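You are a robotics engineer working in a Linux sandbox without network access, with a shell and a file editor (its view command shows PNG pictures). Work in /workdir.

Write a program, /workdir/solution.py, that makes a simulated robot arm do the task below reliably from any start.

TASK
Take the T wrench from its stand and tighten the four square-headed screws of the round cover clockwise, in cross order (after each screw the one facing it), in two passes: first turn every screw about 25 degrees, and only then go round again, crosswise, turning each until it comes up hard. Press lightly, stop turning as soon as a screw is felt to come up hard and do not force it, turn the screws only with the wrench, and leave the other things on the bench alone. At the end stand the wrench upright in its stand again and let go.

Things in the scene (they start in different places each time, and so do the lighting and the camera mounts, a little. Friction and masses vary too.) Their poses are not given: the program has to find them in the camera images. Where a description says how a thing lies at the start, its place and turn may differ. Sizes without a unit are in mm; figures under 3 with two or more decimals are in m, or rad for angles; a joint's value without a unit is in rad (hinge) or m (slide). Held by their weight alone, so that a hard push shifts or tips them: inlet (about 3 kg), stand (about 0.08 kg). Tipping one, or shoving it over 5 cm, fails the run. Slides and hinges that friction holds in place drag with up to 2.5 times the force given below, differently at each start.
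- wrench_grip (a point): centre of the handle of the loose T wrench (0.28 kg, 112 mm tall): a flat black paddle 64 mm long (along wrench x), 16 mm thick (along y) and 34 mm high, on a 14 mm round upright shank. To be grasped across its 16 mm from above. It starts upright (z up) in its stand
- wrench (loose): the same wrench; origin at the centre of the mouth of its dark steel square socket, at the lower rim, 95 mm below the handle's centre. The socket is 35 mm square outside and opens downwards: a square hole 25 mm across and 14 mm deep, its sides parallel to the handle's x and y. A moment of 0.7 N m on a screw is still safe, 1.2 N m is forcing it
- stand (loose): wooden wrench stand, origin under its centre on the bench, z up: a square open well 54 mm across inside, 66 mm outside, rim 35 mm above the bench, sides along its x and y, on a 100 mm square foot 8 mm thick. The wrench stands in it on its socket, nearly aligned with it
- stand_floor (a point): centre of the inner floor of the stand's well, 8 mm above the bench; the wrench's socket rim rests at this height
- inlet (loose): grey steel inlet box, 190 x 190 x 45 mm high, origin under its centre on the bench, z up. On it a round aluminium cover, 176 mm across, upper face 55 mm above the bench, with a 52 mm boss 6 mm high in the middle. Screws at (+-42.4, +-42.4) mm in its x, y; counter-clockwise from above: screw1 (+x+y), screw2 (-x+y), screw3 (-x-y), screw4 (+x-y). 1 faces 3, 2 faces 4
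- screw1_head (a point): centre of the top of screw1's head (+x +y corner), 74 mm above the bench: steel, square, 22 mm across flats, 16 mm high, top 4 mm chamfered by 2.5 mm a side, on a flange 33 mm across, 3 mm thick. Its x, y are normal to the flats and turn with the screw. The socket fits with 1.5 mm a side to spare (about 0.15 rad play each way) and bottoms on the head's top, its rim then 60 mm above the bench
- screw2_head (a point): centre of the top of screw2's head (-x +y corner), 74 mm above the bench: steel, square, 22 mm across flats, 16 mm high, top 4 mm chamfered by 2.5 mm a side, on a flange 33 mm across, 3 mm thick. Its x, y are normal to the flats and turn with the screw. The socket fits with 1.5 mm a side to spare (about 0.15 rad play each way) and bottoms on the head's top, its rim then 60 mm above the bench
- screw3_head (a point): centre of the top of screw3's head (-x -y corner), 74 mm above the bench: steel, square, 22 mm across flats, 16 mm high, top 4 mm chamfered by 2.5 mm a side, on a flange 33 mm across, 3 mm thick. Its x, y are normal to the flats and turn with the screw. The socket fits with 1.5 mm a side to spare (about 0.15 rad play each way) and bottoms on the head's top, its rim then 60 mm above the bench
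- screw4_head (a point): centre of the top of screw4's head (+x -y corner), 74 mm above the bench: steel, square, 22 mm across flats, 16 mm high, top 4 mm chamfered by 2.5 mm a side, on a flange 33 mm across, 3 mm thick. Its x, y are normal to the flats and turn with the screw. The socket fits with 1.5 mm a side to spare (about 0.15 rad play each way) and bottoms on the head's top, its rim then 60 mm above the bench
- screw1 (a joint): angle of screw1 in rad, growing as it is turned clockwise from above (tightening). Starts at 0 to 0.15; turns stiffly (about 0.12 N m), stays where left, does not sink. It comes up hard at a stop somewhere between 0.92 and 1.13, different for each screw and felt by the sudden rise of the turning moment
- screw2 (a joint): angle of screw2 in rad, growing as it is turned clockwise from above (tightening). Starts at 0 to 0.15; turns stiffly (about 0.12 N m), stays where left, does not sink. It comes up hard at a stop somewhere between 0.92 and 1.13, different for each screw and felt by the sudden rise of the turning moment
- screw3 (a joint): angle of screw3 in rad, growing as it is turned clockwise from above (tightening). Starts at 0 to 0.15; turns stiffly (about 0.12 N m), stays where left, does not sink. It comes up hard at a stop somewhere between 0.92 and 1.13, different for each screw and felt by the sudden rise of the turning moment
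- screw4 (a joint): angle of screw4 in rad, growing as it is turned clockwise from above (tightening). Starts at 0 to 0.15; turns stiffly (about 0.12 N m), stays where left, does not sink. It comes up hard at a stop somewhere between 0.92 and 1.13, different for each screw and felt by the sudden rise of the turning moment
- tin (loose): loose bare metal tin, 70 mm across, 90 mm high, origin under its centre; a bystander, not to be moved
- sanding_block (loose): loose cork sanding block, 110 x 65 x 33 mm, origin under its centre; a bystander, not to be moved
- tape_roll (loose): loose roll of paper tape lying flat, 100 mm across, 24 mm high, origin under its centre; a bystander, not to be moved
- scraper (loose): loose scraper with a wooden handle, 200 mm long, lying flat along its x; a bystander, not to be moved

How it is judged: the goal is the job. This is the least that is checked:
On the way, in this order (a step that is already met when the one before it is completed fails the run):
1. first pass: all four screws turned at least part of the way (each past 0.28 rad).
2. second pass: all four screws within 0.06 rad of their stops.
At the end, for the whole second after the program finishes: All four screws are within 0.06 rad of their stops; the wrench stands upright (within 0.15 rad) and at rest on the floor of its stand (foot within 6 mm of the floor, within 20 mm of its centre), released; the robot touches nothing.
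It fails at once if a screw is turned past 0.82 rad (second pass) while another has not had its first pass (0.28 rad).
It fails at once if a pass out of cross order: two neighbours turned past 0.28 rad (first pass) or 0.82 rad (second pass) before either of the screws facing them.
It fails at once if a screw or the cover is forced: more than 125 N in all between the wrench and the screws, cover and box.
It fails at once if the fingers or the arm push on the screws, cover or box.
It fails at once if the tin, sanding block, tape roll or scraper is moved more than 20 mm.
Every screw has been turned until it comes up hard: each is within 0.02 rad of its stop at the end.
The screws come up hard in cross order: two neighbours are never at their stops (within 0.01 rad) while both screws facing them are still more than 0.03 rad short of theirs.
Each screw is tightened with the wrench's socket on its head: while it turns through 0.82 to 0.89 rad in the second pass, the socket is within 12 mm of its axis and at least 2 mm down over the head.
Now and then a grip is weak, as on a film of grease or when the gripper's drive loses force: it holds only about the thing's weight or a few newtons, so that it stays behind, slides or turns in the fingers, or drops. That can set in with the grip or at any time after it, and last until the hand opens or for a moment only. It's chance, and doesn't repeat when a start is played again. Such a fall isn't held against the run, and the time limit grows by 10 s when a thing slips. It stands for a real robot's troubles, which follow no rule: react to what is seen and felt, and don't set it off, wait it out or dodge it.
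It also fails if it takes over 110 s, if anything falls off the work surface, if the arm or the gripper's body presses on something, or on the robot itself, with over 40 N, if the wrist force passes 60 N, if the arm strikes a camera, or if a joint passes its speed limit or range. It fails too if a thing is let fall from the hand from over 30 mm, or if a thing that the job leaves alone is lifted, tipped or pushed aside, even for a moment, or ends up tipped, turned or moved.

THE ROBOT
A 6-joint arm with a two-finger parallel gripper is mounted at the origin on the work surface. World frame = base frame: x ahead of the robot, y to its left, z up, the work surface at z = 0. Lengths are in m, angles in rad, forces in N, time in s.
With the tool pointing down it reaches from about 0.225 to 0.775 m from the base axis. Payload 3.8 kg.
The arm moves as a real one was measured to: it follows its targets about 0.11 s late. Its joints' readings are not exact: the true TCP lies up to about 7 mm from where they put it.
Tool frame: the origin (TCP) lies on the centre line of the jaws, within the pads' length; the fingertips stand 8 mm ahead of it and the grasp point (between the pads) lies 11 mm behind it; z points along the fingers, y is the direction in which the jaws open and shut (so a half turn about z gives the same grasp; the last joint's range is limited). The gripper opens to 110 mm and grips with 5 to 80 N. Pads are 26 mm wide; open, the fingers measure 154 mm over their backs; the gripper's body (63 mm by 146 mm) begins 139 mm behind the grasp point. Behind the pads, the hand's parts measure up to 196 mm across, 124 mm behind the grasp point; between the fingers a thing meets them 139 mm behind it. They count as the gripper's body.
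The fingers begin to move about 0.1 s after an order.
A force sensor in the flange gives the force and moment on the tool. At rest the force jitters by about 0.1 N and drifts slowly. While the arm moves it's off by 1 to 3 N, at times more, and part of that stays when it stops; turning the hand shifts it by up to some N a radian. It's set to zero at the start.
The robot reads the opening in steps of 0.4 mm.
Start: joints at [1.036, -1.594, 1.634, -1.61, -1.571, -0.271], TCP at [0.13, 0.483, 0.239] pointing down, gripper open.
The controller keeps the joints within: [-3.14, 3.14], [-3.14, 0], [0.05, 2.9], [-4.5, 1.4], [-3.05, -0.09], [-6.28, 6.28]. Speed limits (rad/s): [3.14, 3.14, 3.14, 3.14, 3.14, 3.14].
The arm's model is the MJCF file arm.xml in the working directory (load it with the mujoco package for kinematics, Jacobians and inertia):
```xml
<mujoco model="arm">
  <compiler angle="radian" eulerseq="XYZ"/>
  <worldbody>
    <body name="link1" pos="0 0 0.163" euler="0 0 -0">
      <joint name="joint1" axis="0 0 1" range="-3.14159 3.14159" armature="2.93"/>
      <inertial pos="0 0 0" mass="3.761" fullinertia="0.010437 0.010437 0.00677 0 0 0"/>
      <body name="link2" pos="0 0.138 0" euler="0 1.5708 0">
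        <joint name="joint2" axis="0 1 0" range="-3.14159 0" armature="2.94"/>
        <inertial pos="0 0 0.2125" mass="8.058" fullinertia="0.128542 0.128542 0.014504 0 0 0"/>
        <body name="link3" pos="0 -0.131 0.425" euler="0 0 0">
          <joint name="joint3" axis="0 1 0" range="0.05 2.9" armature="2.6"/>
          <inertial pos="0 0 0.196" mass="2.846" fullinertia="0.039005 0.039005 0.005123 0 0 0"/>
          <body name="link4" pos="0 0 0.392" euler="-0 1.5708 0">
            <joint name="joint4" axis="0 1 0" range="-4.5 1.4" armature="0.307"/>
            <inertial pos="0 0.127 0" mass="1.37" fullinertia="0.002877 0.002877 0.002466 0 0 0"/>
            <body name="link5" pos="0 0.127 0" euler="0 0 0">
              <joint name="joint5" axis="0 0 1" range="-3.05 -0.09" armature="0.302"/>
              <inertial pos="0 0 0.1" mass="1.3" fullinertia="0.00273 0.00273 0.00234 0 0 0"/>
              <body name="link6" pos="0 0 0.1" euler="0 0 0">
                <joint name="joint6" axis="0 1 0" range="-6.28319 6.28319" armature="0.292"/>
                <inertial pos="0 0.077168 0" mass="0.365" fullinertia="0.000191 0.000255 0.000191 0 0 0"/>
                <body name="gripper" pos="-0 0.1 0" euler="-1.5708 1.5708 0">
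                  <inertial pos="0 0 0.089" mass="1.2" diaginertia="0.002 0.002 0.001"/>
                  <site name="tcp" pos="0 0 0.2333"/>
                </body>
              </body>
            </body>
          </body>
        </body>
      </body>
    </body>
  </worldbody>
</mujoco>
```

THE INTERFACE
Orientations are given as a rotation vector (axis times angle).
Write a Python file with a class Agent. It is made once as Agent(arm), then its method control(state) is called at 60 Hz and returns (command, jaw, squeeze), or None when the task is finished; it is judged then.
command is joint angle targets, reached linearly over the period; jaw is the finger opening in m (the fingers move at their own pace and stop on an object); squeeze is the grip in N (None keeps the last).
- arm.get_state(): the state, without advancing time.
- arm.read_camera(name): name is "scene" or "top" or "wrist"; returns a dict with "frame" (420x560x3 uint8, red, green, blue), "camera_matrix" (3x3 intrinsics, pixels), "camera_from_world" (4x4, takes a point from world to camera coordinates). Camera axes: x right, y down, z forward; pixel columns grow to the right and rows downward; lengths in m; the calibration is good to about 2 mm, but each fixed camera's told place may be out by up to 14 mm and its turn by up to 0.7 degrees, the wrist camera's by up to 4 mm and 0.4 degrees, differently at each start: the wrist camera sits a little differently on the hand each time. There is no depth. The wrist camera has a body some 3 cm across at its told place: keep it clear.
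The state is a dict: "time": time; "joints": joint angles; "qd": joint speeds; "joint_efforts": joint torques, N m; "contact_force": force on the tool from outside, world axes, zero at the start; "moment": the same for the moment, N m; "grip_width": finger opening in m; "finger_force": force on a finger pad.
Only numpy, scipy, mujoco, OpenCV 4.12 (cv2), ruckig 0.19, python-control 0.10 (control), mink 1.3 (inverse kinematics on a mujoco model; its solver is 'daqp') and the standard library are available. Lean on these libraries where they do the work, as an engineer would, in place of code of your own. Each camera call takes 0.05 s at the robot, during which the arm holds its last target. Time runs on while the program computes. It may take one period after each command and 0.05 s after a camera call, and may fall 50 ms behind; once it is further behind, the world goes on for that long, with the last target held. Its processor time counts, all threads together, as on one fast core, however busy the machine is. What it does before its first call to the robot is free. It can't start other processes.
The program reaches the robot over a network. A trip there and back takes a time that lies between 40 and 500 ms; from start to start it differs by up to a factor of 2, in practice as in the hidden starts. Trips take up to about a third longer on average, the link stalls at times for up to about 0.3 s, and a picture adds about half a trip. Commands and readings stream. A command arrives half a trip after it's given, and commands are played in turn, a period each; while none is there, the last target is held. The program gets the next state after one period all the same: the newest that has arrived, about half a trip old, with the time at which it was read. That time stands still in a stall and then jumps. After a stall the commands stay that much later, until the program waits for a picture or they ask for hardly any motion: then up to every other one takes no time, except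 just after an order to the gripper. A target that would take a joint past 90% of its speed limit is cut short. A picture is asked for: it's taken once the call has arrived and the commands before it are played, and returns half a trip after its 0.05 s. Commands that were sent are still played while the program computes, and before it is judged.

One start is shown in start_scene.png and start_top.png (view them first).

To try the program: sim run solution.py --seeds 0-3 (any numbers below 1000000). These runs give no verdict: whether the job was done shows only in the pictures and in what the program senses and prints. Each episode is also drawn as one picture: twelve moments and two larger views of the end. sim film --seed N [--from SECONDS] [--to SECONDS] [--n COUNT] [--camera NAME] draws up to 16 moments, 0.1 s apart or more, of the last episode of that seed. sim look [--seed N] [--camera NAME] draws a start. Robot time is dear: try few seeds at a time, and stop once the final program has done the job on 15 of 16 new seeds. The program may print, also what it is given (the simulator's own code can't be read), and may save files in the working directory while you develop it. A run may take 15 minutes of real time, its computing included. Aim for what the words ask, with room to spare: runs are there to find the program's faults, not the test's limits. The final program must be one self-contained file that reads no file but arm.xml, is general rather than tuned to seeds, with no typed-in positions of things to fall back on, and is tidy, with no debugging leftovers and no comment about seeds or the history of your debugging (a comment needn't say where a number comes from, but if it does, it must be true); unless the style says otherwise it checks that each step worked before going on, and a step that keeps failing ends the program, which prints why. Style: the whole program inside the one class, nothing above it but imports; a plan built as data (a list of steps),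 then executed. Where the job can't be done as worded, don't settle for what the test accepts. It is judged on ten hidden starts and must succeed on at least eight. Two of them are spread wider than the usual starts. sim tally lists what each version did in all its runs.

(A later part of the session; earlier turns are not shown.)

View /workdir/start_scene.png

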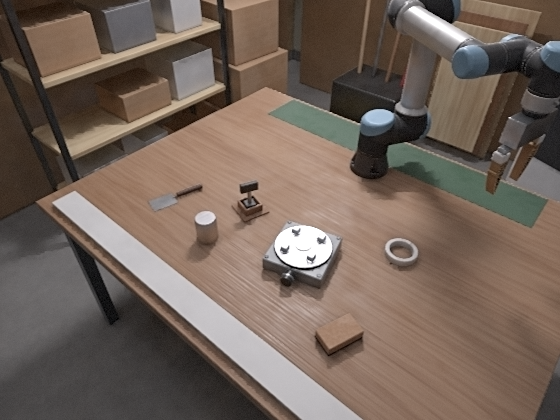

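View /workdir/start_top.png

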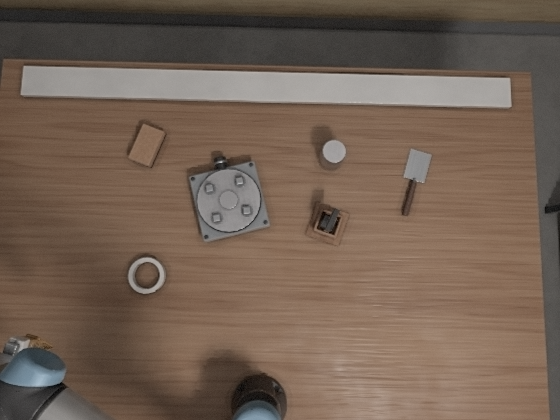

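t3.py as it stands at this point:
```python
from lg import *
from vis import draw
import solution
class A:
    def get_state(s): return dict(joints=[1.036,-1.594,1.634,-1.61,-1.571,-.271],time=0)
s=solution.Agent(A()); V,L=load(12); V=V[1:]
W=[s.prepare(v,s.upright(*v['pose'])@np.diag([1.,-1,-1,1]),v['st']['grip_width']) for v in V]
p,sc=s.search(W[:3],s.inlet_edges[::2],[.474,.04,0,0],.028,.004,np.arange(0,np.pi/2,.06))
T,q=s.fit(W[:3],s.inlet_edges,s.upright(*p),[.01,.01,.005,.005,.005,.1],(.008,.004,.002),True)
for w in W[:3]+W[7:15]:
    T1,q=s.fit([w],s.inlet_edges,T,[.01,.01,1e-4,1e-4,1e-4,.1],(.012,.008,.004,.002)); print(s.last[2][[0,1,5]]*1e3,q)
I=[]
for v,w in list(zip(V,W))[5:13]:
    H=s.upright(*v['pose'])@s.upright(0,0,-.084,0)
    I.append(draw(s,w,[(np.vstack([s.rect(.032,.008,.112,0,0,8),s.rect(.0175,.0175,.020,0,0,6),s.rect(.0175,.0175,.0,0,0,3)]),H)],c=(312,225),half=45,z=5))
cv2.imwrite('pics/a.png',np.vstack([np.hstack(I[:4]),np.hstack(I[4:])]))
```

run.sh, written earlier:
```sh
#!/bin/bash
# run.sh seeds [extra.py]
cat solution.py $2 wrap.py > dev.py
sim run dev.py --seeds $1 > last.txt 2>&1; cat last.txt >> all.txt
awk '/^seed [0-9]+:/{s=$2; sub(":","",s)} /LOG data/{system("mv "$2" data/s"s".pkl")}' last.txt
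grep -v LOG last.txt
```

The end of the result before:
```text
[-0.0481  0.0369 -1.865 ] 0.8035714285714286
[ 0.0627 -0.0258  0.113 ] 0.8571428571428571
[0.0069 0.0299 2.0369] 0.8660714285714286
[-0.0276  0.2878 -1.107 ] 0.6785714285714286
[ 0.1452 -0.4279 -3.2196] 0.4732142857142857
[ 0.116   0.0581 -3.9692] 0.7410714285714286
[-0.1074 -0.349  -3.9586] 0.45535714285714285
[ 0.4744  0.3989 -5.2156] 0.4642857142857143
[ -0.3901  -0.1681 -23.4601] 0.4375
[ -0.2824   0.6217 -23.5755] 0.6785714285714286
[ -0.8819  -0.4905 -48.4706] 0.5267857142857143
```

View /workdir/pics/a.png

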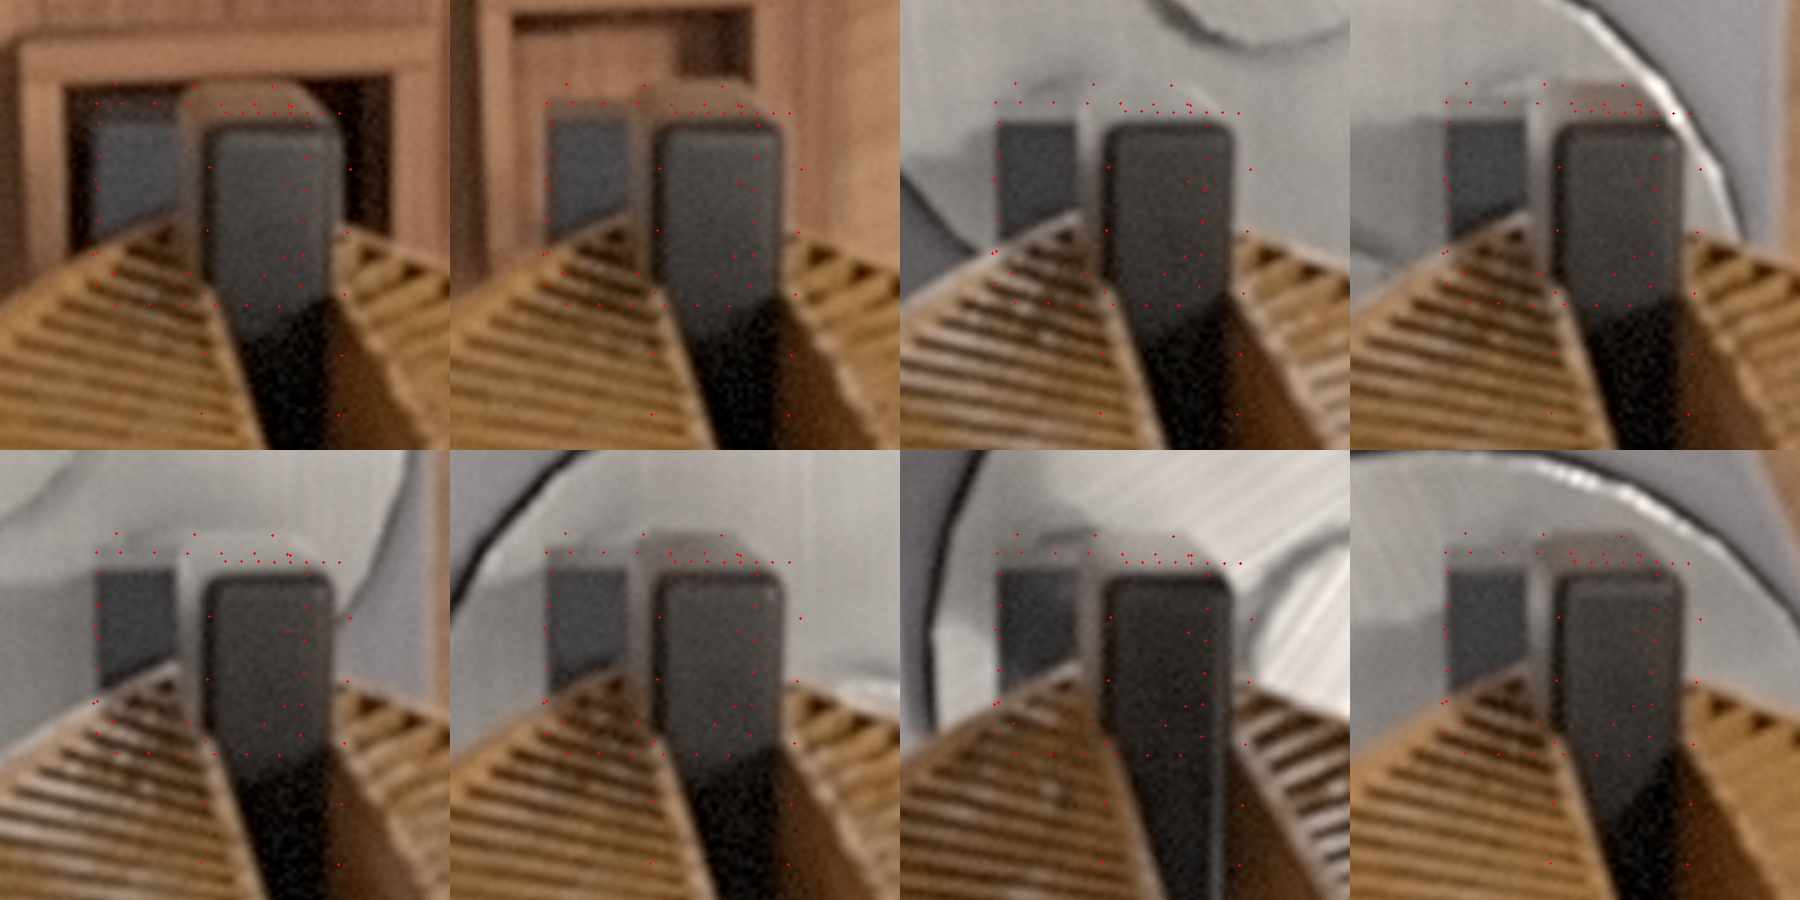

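```bash
cd /workdir; cat >> t3.py <<'E'
def line(a,b,z,n,N,sign=1):
    P=np.linspace(a,b,n); return np.c_[P,np.full(n,z),np.tile([*N,0,0,sign],(n,1))]
G=[line((-.0315,-.005),(-.0315,.005),.111,8,(-1,0)),line((-.028,.0075),(-.016,.0075),.111,8,(0,1)),line((-.012,.0075),(.0,.0075),.111,8,(0,1)),line((-.028,-.0075),(-.016,-.0075),.111,8,(0,-1)),
 line((-.0175,-.016),(-.0175,-.009),.026,6,(-1,0)),line((-.015,-.0175),(-.002,-.0175),.026,6,(0,-1))]
for v in V[5:15]:
    w=s.prepare(v,s.upright(0,0,-5,0),.11)
    H=s.upright(*v['pose'])@s.upright(0,0,-.084,0); o=[]
    for g in G:
        P,uv,n=s.match(w,g,H,.004); e=((uv-s.project(w,H,P))*n).sum(1); o.append('%6.2f(%.2f,%d)'%(np.median(e),np.std(e),len(e)) if len(e) else '      -       ')
    print(*o)
m=(L['t']>42)&(L['t']<43)
for a,b in((21,24),(27,30),(33,36),(40,42),(46,52),(56,62),(66,72)):
    m=(L['t']>a)&(L['t']<b); y=L['meas'][m,3]; M=L['ft'][m,5]-L['ft'][m,5][:10].mean(); ang=s.nearest(s.yaw_of(T),y[0]+(.07 if a<45 else .55),np.pi/2)-y
    print(a,ang[0].round(3),[ang[np.argmax(M>th)].round(3) for th in(.05,.1,.28,.35,.45,.55)],ang.max())
E
python t3.py | tail -17
```

```text
  0.65(0.20,7)  -3.38(2.63,8)   0.34(2.55,7)  -2.46(0.24,8)       -              -       
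  0.45(0.27,8)   2.00(0.25,8)   0.50(2.45,7)  -2.31(0.22,8)  -2.21(1.74,6)  -1.04(0.22,6)
  1.15(0.24,8)   1.77(0.16,8)  -0.39(2.21,7)  -2.15(0.21,8)   2.80(0.04,6)  -0.63(0.25,6)
  1.13(1.94,7)   1.82(0.14,8)   0.80(2.54,8)  -2.28(0.20,8)   2.05(0.04,6)  -0.73(0.27,6)
  1.31(0.20,8)   1.72(0.39,8)   0.70(2.52,8)  -2.15(0.21,8)   2.12(0.09,6)  -1.24(0.27,6)
  1.15(0.14,8)   1.70(0.13,8)   0.35(2.33,7)  -2.23(0.22,8)   1.95(1.60,6)  -0.82(0.30,6)
  1.36(0.38,8)  -2.30(2.74,8)   0.71(3.39,7)  -2.40(0.22,8)   1.91(0.10,6)  -0.75(0.19,6)
  0.83(0.36,7)   1.67(0.18,8)   0.44(2.49,7)  -2.09(0.10,8)   2.39(0.37,6)  -0.60(0.14,6)
  0.92(0.26,8)   1.65(0.19,8)   0.32(2.25,7)  -2.05(0.17,8)   2.78(0.05,6)  -0.36(0.22,6)
  0.69(0.13,8)   2.00(1.32,8)   0.54(2.28,7)  -2.23(0.21,8)   2.83(0.02,6)  -0.25(0.18,6)
21 0.151 [np.float64(0.331), np.float64(0.346), np.float64(0.151), np.float64(0.151), np.float64(0.151), np.float64(0.151)] 0.7313608083665795
27 0.031 [np.float64(0.216), np.float64(0.246), np.float64(0.271), np.float64(0.031), np.float64(0.031), np.float64(0.031)] 0.610124791993333
33 0.046 [np.float64(0.261), np.float64(0.271), np.float64(0.046), np.float64(0.046), np.float64(0.046), np.float64(0.046)] 0.6262767816458688
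40 0.076 [np.float64(0.296), np.float64(0.306), np.float64(0.076), np.float64(0.076), np.float64(0.076), np.float64(0.076)] 0.6563128074429843
46 0.615 [np.float64(0.71), np.float64(0.722), np.float64(1.293), np.float64(1.303), np.float64(1.326), np.float64(1.346)] 1.3869891404426167
56 0.495 [np.float64(0.594), np.float64(0.6), np.float64(1.367), np.float64(1.378), np.float64(1.395), np.float64(1.412)] 1.431031815368911
66 0.51 [np.float64(0.613), np.float64(0.623), np.float64(1.262), np.float64(1.276), np.float64(1.295), np.float64(1.311)] 1.3623696227221522
```

```bash
cd /workdir; cat > solution.py <<'E'
import numpy as np
import cv2
import mujoco
import mink
import ruckig
from scipy.optimize import least_squares


class Agent:
    """Tightens the cover's four screws with the T wrench: crosswise, in two passes.

    The plan is a list of steps. Each step is a generator that yields once per control period
    and steers `self.pose`, the commanded (x, y, z, yaw) of the downward-pointing TCP.
    """

    class Failed(Exception):
        """A step's check did not pass."""

    class Slipped(Failed):
        """The wrench is no longer held as it was gripped."""

    DT = 1 / 60
    TRIES = 4
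    DOWN = np.diag([1., -1, -1, 1])
    BRIGHT, WARM = 0, 1           # picture channels

    WIDE, AJAR = .11, .05         # jaw openings
    SQUEEZE = 30.
    RIM_TO_TCP = .084             # from the socket's rim up to the TCP, wrench in hand
    CAMERA_OFFSET = (.066, .024)  # from the wrist camera to the TCP, seen from above

    SCREW_XY = .0424 * np.array([(1, 1), (-1, 1), (-1, -1), (1, -1)])
    HEAD_TOP, SEATED, STAND_FLOOR, STAND_RIM = .074, .060, .008, .035
    HOVER, CARRY = .089, .105     # heights of the socket's rim between screws and over the bench

    FIRST_TURN = np.radians(25)
    STOPS = (.92, 1.13)
    PLAY = .15                    # of the socket on a head
    LOST_TURN = .19               # hand ahead of a turning screw: play and the give of the pads
    HARD_RISE = .07               # N m above the running moment at which turning stops
    MAX_MOMENT = .5

    def __init__(self, arm):
        self.arm = arm
        self.model = mujoco.MjModel.from_xml_path("arm.xml")
        self.data = mujoco.MjData(self.model)
        self.ik = mink.Configuration(self.model)
        self.ik_task = mink.FrameTask("tcp", "site", 1., 1.)

        B, W = self.BRIGHT, self.WARM
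        self.inlet_edges = np.vstack([self.rect(.095, .095, .045, W, 1, 16), self.circle(.0875, .055, B, -1)])
        self.head_edges = np.vstack([self.rect(.0085, .0085, .074, B, 0, 5), self.rect(.011, .011, .070, B, 0, 5)])
        self.stand_edges = np.vstack([self.rect(.027, .027, .035, B, 1, 8), self.rect(.033, .033, .035, B, 0, 8),
                                      self.rect(.05, .05, .008, B, 0, 8)])
        handle = self.rect(.0315, .0075, .111, B, 1, 12)
        self.handle_edges = handle[abs(handle[:, 0]) > .015]
        self.handle_end = handle[(handle[:, 3] < 0) & (abs(handle[:, 1]) < .005)]
        self.mount_fix = np.eye(4)

        self.state = arm.get_state()
        self.ik.update(np.array(self.state["joints"]))
        self.pose = self.pose_of(self.tool_frame(self.state["joints"]))
        self.jaw = self.WIDE
        self.loads, self.zero = [], np.zeros(4)
        self.holding = False
        self.passes = [0] * 4

        cross = (0, 2, 1, 3)
        self.plan = [(self.survey_bench,), (self.locate_inlet,), (self.locate_stand,), (self.take_wrench,),
                     *[(self.work_screw, k, 1) for k in cross],
                     *[(self.work_screw, k, 2) for k in cross],
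                     (self.return_wrench,)]
        self.program = self.execute()

    def control(self, state):
        self.state = state
        self.measured = self.pose_of(self.tool_frame(state["joints"]))
        self.measured[3] = self.nearest(self.measured[3], self.pose[3], 2 * np.pi)
        self.loads.append(np.r_[state["contact_force"], state["moment"][2]])
        try:
            next(self.program)
        except StopIteration:
            return None
        self.ik_task.set_target(mink.SE3.from_matrix(self.upright(*self.pose) @ self.DOWN))
        for _ in range(2):
            self.ik.integrate_inplace(mink.solve_ik(self.ik, [self.ik_task], 1., "daqp", damping=1e-9), 1.)
        return self.ik.q.copy(), self.jaw, self.SQUEEZE

    def execute(self):
        for step, *args in self.plan:
            for _ in range(self.TRIES):
                try:
                    yield from step(*args)
                    break
                except self.Failed as why:
                    print(f"{self.state['time']:.1f} s, {step.__name__}{tuple(args)}: {why}")
                    if isinstance(why, self.Slipped):
                        yield from self.set_down()
            else:
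                print(f"Giving up: {step.__name__} failed {self.TRIES} times.")
                return
        print("Done: all four screws came up hard and the wrench is back in its stand.")

    def require(self, condition, complaint):
        if not condition:
            raise self.Failed(complaint)

    # ---- steps of the plan ----

    def survey_bench(self):
        yield
        self.rough_inlet, self.rough_stand = self.find_roughly(self.arm.read_camera("top"))

    def locate_inlet(self):
        """Fits the box and the wrist camera's mount to three views, then reads the screws' angles."""
        views = []
        for yaw, offset, z in ((-np.pi / 2, (.05, .015), .13), (-np.pi, (0, .015), .18),
                               (-3 * np.pi / 2, (.05, .015), .13)):
            yield from self.move(self.beside(self.rough_inlet, offset, z, yaw))
            views.append((yield from self.look()))
        self.mount_fix = np.eye(4)
        start, _ = self.search(views, self.inlet_edges[::2], [*self.rough_inlet, 0, 0], .036, .004,
                               np.arange(0, np.pi / 2, .06))
        self.inlet, share = self.fit(views, self.inlet_edges, self.upright(*start), (.005, .005),
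                                     (.008, .004, .002), calibrate=True)
        self.require(share > .5, "the inlet's outline was not found")
        self.rough_stand = self.rough_stand + self.inlet[:2, 3] - self.rough_inlet
        self.rough_inlet = self.inlet[:2, 3]
        self.angles = [np.clip(self.read_angle(views, k, .075, .15), 0, .15) for k in range(4)]
        self.first_goals = [angle + self.FIRST_TURN for angle in self.angles]
        print('  DBG inlet', self.inlet[:3, 3].round(4), round(share, 2), np.round(self.angles, 2))

    def locate_stand(self):
        yield from self.move([*self.pose[:2], .16, self.pose[3]])
        yield from self.move(self.beside(self.rough_stand, self.CAMERA_OFFSET, .16, -2 * np.pi))
        views = [(yield from self.look())]
        stand, _ = self.search(views, self.stand_edges, [*self.rough_stand, self.inlet[2, 3], 0], .036, .003,
                               np.arange(0, np.pi / 2, .08))
        wrench, _ = self.search(views, self.handle_edges, stand + [0, 0, self.STAND_FLOOR, 0], .012, .002,
                                np.add.outer([0, np.pi / 2], np.arange(-.35, .36, .05)).ravel())
        self.rough_stand = stand[:2]
        yield from self.move(self.beside(wrench[:2], self.CAMERA_OFFSET, .16, self.nearest(wrench[3], -np.pi, np.pi)))
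        views.append((yield from self.look()))
        self.stand, share = self.fit(views, self.stand_edges, self.upright(*stand), (.003, 0), (.004, .002))
        self.require(share > .25, "the stand's outline was not found")
        self.seat = self.pose_of(self.stand) + [0, 0, self.STAND_FLOOR, 0]
        wrench[2] = self.seat[2]
        wrench, share2 = self.fit(views, self.handle_edges, self.upright(*wrench), (0, 0), (.004, .002))
        self.require(share2 > .35, "the wrench's handle was not found")
        self.wrench = self.pose_of(wrench)
        print('  DBG stand', self.seat.round(4), self.wrench.round(4), round(share, 2), round(share2, 2))

    def take_wrench(self):
        """Grips the wrench where it stands, tries the grip with a short lift and raises it clear."""
        if self.wrench is None:
            yield from self.find_wrench()
        self.jaw = self.AJAR
        grasp = self.wrench + [0, 0, self.RIM_TO_TCP, 0]
        grasp[3] = self.nearest(grasp[3], self.pose[3], np.pi)
        yield from self.move(grasp + [0, 0, .045, 0])
        yield from self.move(grasp, speed=.12)
        yield from self.wait(.1)
        self.jaw, self.wrench, self.holding = 0., None, True
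        yield from self.until(lambda: self.state["finger_force"] > .8 * self.SQUEEZE, 1.5)
        yield from self.wait(.1)
        self.held_width = self.state["grip_width"]
        self.held_end = self.end_offset((yield from self.look(0)))
        self.rim_to_tcp, self.gauged = self.RIM_TO_TCP, False
        if not .011 < self.held_width < .018:
            raise self.Slipped("the jaws did not close on the handle")
        yield from self.move(grasp + [0, 0, .018, 0], speed=.08)
        yield from self.check_hold()
        yield from self.raise_to(self.CARRY if self.seat[2] < self.STAND_RIM else self.HOVER)

    def work_screw(self, k, turn):
        """Gives screw k its first or second turn and lifts the socket off again."""
        if not self.holding:
            yield from self.take_wrench()
        if self.passes[k] < turn:
            yield from self.put_on_screw(k)
            yield from (self.turn_part_way if turn == 1 else self.turn_until_hard)(k)
            self.passes[k] = turn
            yield from self.lift_off_screw(k)
            yield from self.check_hold()

    def return_wrench(self):
        if not self.holding:
            yield from self.take_wrench()
        yield from self.raise_to(self.CARRY)
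        floor = self.pose_of(self.stand) + [0, 0, self.STAND_FLOOR, 0]
        floor[3] = self.nearest(floor[3], self.pose[3], np.pi / 2)
        yield from self.move([*floor[:2], self.pose[2], floor[3]])
        self.seat = floor
        yield from self.move(floor + [0, 0, self.rim_to_tcp + .045, 0])
        yield from self.check_hold()
        yield from self.move(floor + [0, 0, self.rim_to_tcp + .009, 0], speed=.06)
        yield from self.set_down()
        yield from self.find_wrench()
        off = self.wrench - floor
        print('  DBG end', off.round(4))
        self.require(np.hypot(*off[:2]) < .014 and abs(off[2]) < .012, "the wrench is not on the floor of its stand")

    # ---- at a screw ----

    def screw_seat(self, k):
        """Pose of the socket when it is bottomed on screw k and square with the head."""
        place = (self.inlet @ [*self.SCREW_XY[k], self.SEATED, 1])[:3]
        return np.r_[place, self.nearest(self.pose_of(self.inlet)[3] - self.angles[k], self.pose[3], np.pi / 2)]

    def put_on_screw(self, k):
        yield from self.move([*self.screw_seat(k)[:2], self.pose[2], self.screw_seat(k)[3]])
        self.seat = self.screw_seat(k)
        yield from self.raise_to(self.HOVER)
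        self.refit_inlet((yield from self.check_hold(.2)))
        self.seat = self.screw_seat(k)
        bottom = self.seat + [0, 0, self.rim_to_tcp, 0]
        yield from self.tare()
        yield from self.move(bottom + [0, 0, .019, 0], speed=.06)
        touched = yield from self.lower(bottom[2] + (.002 if self.gauged else .004), .0028)
        if not touched and not self.gauged:
            touched = yield from self.lower(bottom[2] - .007, .0012)
        short = self.measured[2] - bottom[2]
        if touched and short > .007:
            yield from self.raise_to(self.HOVER)
            yield from self.inspect_screw(k)
            raise self.Failed("the socket did not go over the head")
        if touched:
            print('  DBG touch', round(short * 1e3, 1))
            self.rim_to_tcp, self.gauged = self.rim_to_tcp + short, True
            yield from self.move(bottom + [0, 0, short + .002, 0])

    def inspect_screw(self, k):
        """Moves the camera over screw k to measure the box's pose and the head's angle afresh."""
        yield from self.move(self.beside(self.seat[:2], self.CAMERA_OFFSET, self.pose[2] + .015, self.pose[3]))
        view = yield from self.look()
        self.refit_inlet(view)
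        self.angles[k] = self.read_angle([view], k, self.angles[k], .5)

    def turning_moment(self, k, zero_yaw):
        """The moment on screw k; keeps track of its angle and watches the grip."""
        self.check_fingers()
        moment = self.load()[3]
        if moment > .05:
            self.angles[k] = max(self.angles[k], zero_yaw - self.measured[3] - self.LOST_TURN)
        return moment

    def turn_to(self, k, zero_yaw, angle):
        """Turns screw k at an easy pace to an angle short of any stop; returns its running moment."""
        trace = []
        goal = [*self.pose[:3], min(self.pose[3], zero_yaw - angle - self.LOST_TURN)]
        for motion in (self.move(goal, turn=.7), self.until(lambda: self.measured[3] < goal[3] + .025, 1.5)):
            for _ in motion:
                trace.append(self.turning_moment(k, zero_yaw))
                if trace[-1] > self.MAX_MOMENT:
                    yield from self.lift_off_screw(k)
                    raise self.Failed("the screw binds before its stop")
                yield
        running = np.median(trace[-12:] + [self.load()[3]])
        if running < .05:
            yield from self.lift_off_screw(k)
            yield from self.check_hold()
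            yield from self.inspect_screw(k)
            raise self.Failed("the socket turned without the screw")
        return running

    def turn_part_way(self, k):
        running = yield from self.turn_to(k, self.seat[3] + self.angles[k], max(self.first_goals[k], self.angles[k] + .03))
        yield from self.wait(.05)
        self.angles[k] = max(self.angles[k], self.first_goals[k])
        print(f"  DBG {self.state['time']:.1f} first", k, round(running, 3))

    def turn_until_hard(self, k):
        """Creeps up to the stop. The target is kept only just ahead of the last reading, so the
        overshoot stays small whatever the link's delay."""
        zero_yaw = self.seat[3] + self.angles[k]
        running = yield from self.turn_to(k, zero_yaw, self.STOPS[0] - .05)
        trace = []
        while self.measured[3] > zero_yaw - self.STOPS[1] - self.LOST_TURN - .15:
            moment = self.turning_moment(k, zero_yaw)
            trace.append(moment)
            if len(trace) > 24:
                running = min(np.median(trace[-60:-12]), running + .0005)
            if moment > running + self.HARD_RISE:
                yield from self.until(lambda: self.load()[3] > running + 2 * self.HARD_RISE, .5)
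                if self.turning_moment(k, zero_yaw) > running + 1.5 * self.HARD_RISE:
                    print(f"  DBG {self.state['time']:.1f} hard", k, round(running, 3), round(self.angles[k], 3))
                    return
            self.pose[3] = min(self.pose[3], max(self.pose[3] - .12 * self.DT, self.measured[3] - .028))
            yield
        yield from self.lift_off_screw(k)
        yield from self.check_hold()
        yield from self.inspect_screw(k)
        raise self.Failed("the screw did not come up hard")

    def lift_off_screw(self, k):
        yield from self.move(self.pose + [0, 0, 0, self.PLAY])
        yield from self.raise_to(self.HOVER, speed=.08)

    # ---- holding the wrench ----

    def check_fingers(self):
        if self.state["finger_force"] < .6 * self.SQUEEZE or abs(self.state["grip_width"] - self.held_width) > .003:
            raise self.Slipped("the fingers have lost their grip")

    def check_hold(self, pause=0):
        """Checks by feel and by sight that the wrench sits in the hand as gripped; returns the view."""
        view = yield from self.look(pause)
        yield
        self.check_fingers()
        print('  DBG end', round(self.end_offset(view) - self.held_end, 2), end='')
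        if not abs(self.end_offset(view) - self.held_end) < 1.5:
            raise self.Slipped("the wrench has moved in the fingers")
        return view

    def end_offset(self, view):
        """Pixels by which the near end of the handle is seen off its place in the hand."""
        held = view["hand"] @ self.upright(0, 0, -self.RIM_TO_TCP, 0)
        points, pixels, normals = self.match(dict(view, image=view["whole"]), self.handle_end, held, .004)
        offsets = ((pixels - self.project(view, held, points)) * normals).sum(1)
        return np.median(offsets) if len(offsets) > 3 else np.nan

    def set_down(self):
        """Lowers the wrench onto the seat below it, lets go and draws the fingers off upwards."""
        yield from self.move([*self.pose[:3], self.measured[3]])
        yield from self.wait(.2)
        yield from self.tare()
        if (yield from self.lower(self.seat[2] + self.RIM_TO_TCP - .004, .0028)):
            yield from self.move([*self.pose[:2], self.measured[2], self.pose[3]])
        self.jaw, self.holding = self.AJAR, False
        yield from self.until(lambda: self.state["grip_width"] > self.AJAR - .01, 2.)
        yield from self.move(self.pose + [0, 0, .06, 0])

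    def find_wrench(self):
        """Looks straight down on the wrench where it was set down."""
        self.jaw = self.WIDE
        z = max(self.pose[2], self.seat[2] + .15)
        yield from self.move(self.beside(self.seat[:2], self.CAMERA_OFFSET, z, self.pose[3]))
        views = [(yield from self.look())]
        start, _ = self.search(views, self.handle_edges, self.seat, .02, .002, np.arange(0, np.pi, .06))
        wrench, share = self.fit(views, self.handle_edges, self.upright(*start), (0, 0), (.004, .002))
        print('  DBG found', self.pose_of(wrench).round(4), round(share, 2))
        self.require(share > .35, "the wrench is not standing where it was set down")
        self.wrench = self.pose_of(wrench)

    # ---- motion and force ----

    def move(self, goal, speed=.4, turn=2.2):
        job = ruckig.InputParameter(4)
        job.current_position, job.target_position = list(self.pose), list(goal)
        job.max_velocity = [speed] * 3 + [turn]
        job.max_acceleration = [1.] * 3 + [6.]
        job.max_jerk = [8.] * 3 + [50.]
        job.synchronization = ruckig.Synchronization.Phase
        path = ruckig.Trajectory(4)
        ruckig.Ruckig(4).calculate(job, path)
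        for t in np.arange(self.DT, path.duration + self.DT, self.DT):
            self.pose = np.array(path.at_time(min(t, path.duration))[0])
            yield

    def raise_to(self, rim, speed=.2):
        yield from self.move([*self.pose[:2], self.inlet[2, 3] + rim + self.rim_to_tcp, self.pose[3]], speed)

    def lower(self, z, lead):
        """Goes down to z with the target at most `lead` below the last reading; True on a touch."""
        for _ in range(round(8 / self.DT)):
            if self.load()[2] > 4:
                return True
            if self.measured[2] < z + .001:
                break
            self.pose[2] = min(self.pose[2], max(self.pose[2] - .03 * self.DT, self.measured[2] - lead, z))
            yield
        return False

    def wait(self, seconds):
        for _ in range(round(seconds / self.DT)):
            yield

    def until(self, condition, timeout):
        for _ in range(round(timeout / self.DT)):
            if condition():
                return
            yield

    def tare(self):
        yield from self.wait(.1)
        self.zero = np.mean(self.loads[-6:], 0)

    def load(self):
        """Force (x, y, z) and moment about the vertical since the last tare."""
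        return np.mean(self.loads[-3:], 0) - self.zero

    # ---- geometry ----

    def tool_frame(self, joints):
        self.data.qpos[:] = joints
        mujoco.mj_kinematics(self.model, self.data)
        T = np.eye(4)
        T[:3, :3], T[:3, 3] = self.data.site_xmat[0].reshape(3, 3), self.data.site_xpos[0]
        return T

    def beside(self, xy, offset, z, yaw):
        return np.r_[(self.upright(*xy, z, yaw) @ [*offset, 0, 1])[:3], yaw]

    @staticmethod
    def nearest(angle, to, period):
        return angle + period * round((to - angle) / period)

    @staticmethod
    def pose_of(T):
        return np.r_[T[:3, 3], np.arctan2(T[1, 0], T[0, 0])]

    @staticmethod
    def upright(x, y, z, yaw):
        c, s = np.cos(yaw), np.sin(yaw)
        return np.array([[c, -s, 0, x], [s, c, 0, y], [0, 0, 1, z], [0, 0, 0, 1.]])

    @staticmethod
    def frame(shift_and_turn):
        T = np.eye(4)
        T[:3, 3], T[:3, :3] = shift_and_turn[:3], cv2.Rodrigues(shift_and_turn[3:])[0]
        return T

    # ---- vision ----
    # An edge model has one row per sample: point (3), outward normal (3), picture channel, and
    # the sign of that channel's change outwards (0 if it may be either).

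    @staticmethod
    def rect(a, b, z, channel, sign, n):
        t, one = np.linspace(-.8, .8, n), np.ones(n)
        xy = np.vstack([np.c_[one * a, t * b], np.c_[-one * a, t * b], np.c_[t * a, one * b], np.c_[t * a, -one * b]])
        normals = np.repeat([[1, 0], [-1, 0], [0, 1], [0, -1]], n, 0)
        return np.c_[xy, np.full(4 * n, z), normals, np.tile([0, channel, sign], (4 * n, 1))]

    @staticmethod
    def circle(radius, z, channel, sign, n=48):
        turn = np.arange(n) * 2 * np.pi / n
        normals = np.c_[np.cos(turn), np.sin(turn)]
        return np.c_[radius * normals, np.full(n, z), normals, np.tile([0, channel, sign], (n, 1))]

    def find_roughly(self, shot):
        """From the top camera: the inlet as a large grey patch, the wrench as a dark spot amid wood."""
        step = .003
        X, Y = np.meshgrid(np.arange(0, .95, step), np.arange(-.9, .9, step), indexing="ij")
        pixels = self.project(shot, np.eye(4), np.dstack([X, Y, np.full_like(X, .045)]), np.eye(4))
        plan = cv2.remap(shot["frame"], pixels.astype(np.float32), None, cv2.INTER_LINEAR).astype(np.float32)
        light = plan.mean(2)
        seen = light > 0
        warm = (plan[..., 0] - plan[..., 2]) / (3 * light + 10)
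        warm, light = warm / np.median(warm[seen]), light / np.median(light[seen])
        grey = np.clip(2 - 3 * warm, 0, 1)
        dark = np.clip(3 - 3 * light, 0, 1) * np.clip(2 - 2 * warm, 0, 1)

        def ring(values, inner, outer):
            n = int(outer / step)
            r = np.hypot(*np.mgrid[-n:n + 1, -n:n + 1]) * step
            kernel = ((r >= inner) & (r <= outer)).astype(np.float32)
            return cv2.filter2D(values.astype(np.float32), -1, kernel / kernel.sum())

        usable = (np.hypot(X, Y) > .22) & (np.hypot(X, Y) < .8) & (ring(seen, 0, .08) > .99)
        inlet = (ring(grey * (light > .5), 0, .095) - ring(grey, .135, .16)) * usable
        i = inlet.argmax()
        usable &= np.hypot(X - X.flat[i], Y - Y.flat[i]) > .14
        stand = ring(dark, 0, .027) * np.clip(1 - 2 * ring(grey, .05, .075), 0, 1) * usable
        j = stand.argmax()
        print('  DBG rough', inlet.flat[i], stand.flat[j])
        self.require(inlet.flat[i] > .4 and stand.flat[j] > .1, "the inlet and the stand are not both in sight")
        return np.array([X.flat[i], Y.flat[i]]), np.array([X.flat[j], Y.flat[j]])

    def look(self, pause=.25):
        """A wrist picture as brightness and warmth of colour; "image" has the hand blanked out."""
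        yield from self.wait(pause)
        return self.prepare(self.arm.read_camera("wrist"))

    def prepare(self, view):
        rgb = cv2.GaussianBlur(view["frame"].astype(np.float32), (0, 0), .6)
        total = rgb.sum(2) + 30
        whole = np.dstack([total / np.median(total[::4, ::4]), 6 * (rgb[..., 0] - rgb[..., 2]) / total])
        hand = np.linalg.inv(view["camera_from_world"]) @ self.hand_in_camera(view)
        half = self.state["grip_width"] / 2
        parts = [[(x, side * (half + y), z) for z, ys in ((-.012, (-.004, .008)), (.12, (-.004, .05)))
                  for x in (-.018, .018) for y in ys] for side in (-1, 1)]
        if self.holding:
            parts.append([(x, y, z) for z, a, b in ((-.086, .021, .021), (.03, .035, .011))
                          for x in (-a, a) for y in (-b, b)])
        hidden = np.zeros(total.shape, np.uint8)
        hidden[345:] = 1  # the gripper's body
        for part in parts:
            cv2.fillConvexPoly(hidden, cv2.convexHull(self.project(view, hand, np.array(part)).astype(np.int32)), 1)
        return dict(view, hand=hand, whole=whole, image=np.where(hidden[..., None], np.float32(np.nan), whole))

    def hand_in_camera(self, view):
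        """The hand's upright frame in told camera coordinates, taken from the first, resting, view."""
        if not hasattr(self, "told_mount"):
            self.told_mount = view["camera_from_world"] @ self.upright(*self.pose)
        return self.told_mount

    def project(self, view, T, points, fix=None):
        fix = self.mount_fix if fix is None else fix
        M = view["camera_matrix"] @ (fix @ view["camera_from_world"] @ T)[..., :3, :]
        rays = points @ np.swapaxes(M[..., :3], -1, -2) + M[..., None, :, 3]
        return rays[..., :2] / rays[..., 2:]

    def sample(self, view, T, points, edges):
        pixels = self.project(view, T, points).astype(np.float32)
        values = cv2.remap(view["image"], pixels, None, cv2.INTER_LINEAR, borderValue=(np.nan, np.nan))
        return np.where(edges[:, 6] == self.BRIGHT, values[..., 0], values[..., 1])

    @staticmethod
    def signed(change, edges):
        return np.where(edges[:, 7] == 0, abs(change), change * edges[:, 7])

    def search(self, views, edges, around, reach, step, turns, full_contrast=.3):
        """The upright pose, on a grid about `around`, with most contrast across the model's edges."""
        shifts = np.arange(-reach, reach + 1e-9, step)
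        poses = np.array(np.meshgrid(shifts, shifts, 0, turns)).reshape(4, -1).T + around
        T = np.tile(np.eye(4), (len(poses), 1, 1))
        T[:, :3, 3] = poses[:, :3]
        T[:, 0, 0] = T[:, 1, 1] = np.cos(poses[:, 3])
        T[:, 1, 0], T[:, 0, 1] = np.sin(poses[:, 3]), -np.sin(poses[:, 3])
        across = max(.7 * step, .0008) * edges[:, 3:6]
        score = 0
        for view in views:
            outer, inner = (self.sample(view, T, edges[:, :3] + side * across, edges) for side in (1, -1))
            score = score + np.clip(self.signed(np.nan_to_num(outer - inner), edges) / full_contrast, -1, 1).mean(1)
        return poses[score.argmax()], score.max() / len(views)

    def match(self, view, edges, T, reach):
        """The strongest edge within `reach` of each sample: model points, pixels, picture normals."""
        step = .0004
        along = np.arange(-reach, reach + 1e-9, step)
        profile = self.sample(view, T, edges[:, :3] + along[:, None, None] * edges[:, 3:6], edges)
        slope = self.signed(profile[2:] - profile[:-2], edges)
        good = np.isfinite(slope).all(0)
        slope = np.nan_to_num(slope)
        i, j = slope.argmax(0), np.arange(len(edges))
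        good &= (i > 0) & (i < len(slope) - 1) & (slope[i, j] > .03)
        i, j, edges = i[good], j[good], edges[good]
        a, b, c = slope[i - 1, j], slope[i, j], slope[i + 1, j]
        offset = along[i + 1] + step * (a - c) / (2 * np.minimum(a - 2 * b + c, -1e-9))
        found = edges[:, :3] + offset[:, None] * edges[:, 3:6]
        pixels = self.project(view, T, found)
        tangents = self.project(view, T, found + .001 * np.cross([0, 0, 1], edges[:, 3:6])) - pixels
        normals = tangents[:, ::-1] * [1, -1] / np.linalg.norm(tangents, axis=1, keepdims=True)
        return edges[:, :3], pixels, normals

    def fit(self, views, edges, T, freedom, reaches, calibrate=False):
        """Refines the pose T, and if asked the camera's mount, on the model's edges. `freedom` is the
        doubt about height and tilt. Returns the pose and the share of samples within a pixel."""
        height, tilt = freedom
        doubt = np.array([.01, .01, height, tilt, tilt, .1] + ([.003] * 3 + [.005] * 3) * calibrate)

        def unpack(x):
            change = x * doubt
            return T @ self.frame(change[:6]), self.frame(change[6:]) if calibrate else self.mount_fix

        def residuals(x):
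            pose, fix = unpack(x)
            return np.concatenate([((self.project(view, pose, points, fix) - pixels) * normals).sum(1)
                                   for view, (points, pixels, normals) in zip(views, matches)] + [.5 * x])

        x, pose = np.zeros(len(doubt)), T
        for reach in reaches:
            matches = [self.match(view, edges, pose, reach) for view in views]
            x = least_squares(residuals, x, loss="soft_l1", f_scale=.4, max_nfev=12).x
            pose, self.mount_fix = unpack(x)
        return pose, (abs(residuals(x)[:-len(x)]) < 1).sum() / (len(edges) * len(views))

    def refit_inlet(self, view):
        """Follows the box if it has shifted on the bench."""
        inlet, share = self.fit([view], self.inlet_edges, self.inlet, (0, 0), (.008, .004, .002))
        print('  DBG refit', ((self.pose_of(inlet) - self.pose_of(self.inlet)) * 1e3).round(1), round(share, 2))
        if share > .25:
            self.inlet = inlet

    def read_angle(self, views, k, expected, spread):
        """Angle of screw k: how far its head is turned clockwise from square with the box."""
        yaw = self.pose_of(self.inlet)[3]
        foot = (self.inlet @ [*self.SCREW_XY[k], self.HEAD_TOP, 1])[:3] - [0, 0, self.HEAD_TOP]
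        head, _ = self.search(views, self.head_edges, [*foot, yaw - expected], .0005, .0005,
                              np.arange(-spread, spread, .015), .2)
        return yaw - head[3]
E
./run.sh 12-13; python lg.py 12 12 200
```

View /workdir/pics/a.png

```text
seed 12: stopped at 0.00 s: the program stopped with an error, or used up its computing time (0.0 s)
  peaks (forces smoothed over 0.04 s; joint_speed as a share of its limit): {'wrist_N': 0.0, 'joint_speed': 0.0}
  printed:
    Traceback (most recent call last):
      File "/workdir/dev.py", line 601, in control
        s._buf.append(('tick',(st['time'],s.pose.copy(),s.measured.copy(),np.r_[st['contact_force'],st['moment']],st['grip_width'],st['finger_force'],s.jaw,s.squeeze,'/'.join(names[1:]))))
                                                                                                                                                            ^^^^^^^^^
    AttributeError: 'Agent' object has no attribute 'squeeze'
seed 13: stopped at 0.00 s: the program stopped with an error, or used up its computing time (0.0 s)
  peaks (forces smoothed over 0.04 s; joint_speed as a share of its limit): {'wrist_N': 0.0, 'joint_speed': 0.0}
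  printed:
    Traceback (most recent call last):
      File "/workdir/dev.py", line 601, in control
        s._buf.append(('tick',(st['time'],s.pose.copy(),s.measured.copy(),np.r_[st['contact_force'],st['moment']],st['grip_width'],st['finger_force'],s.jaw,s.squeeze,'/'.join(names[1:]))))
                                                                                                                                                            ^^^^^^^^^
    AttributeError: 'Agent' object has no attribute 'squeeze'
2 run
```

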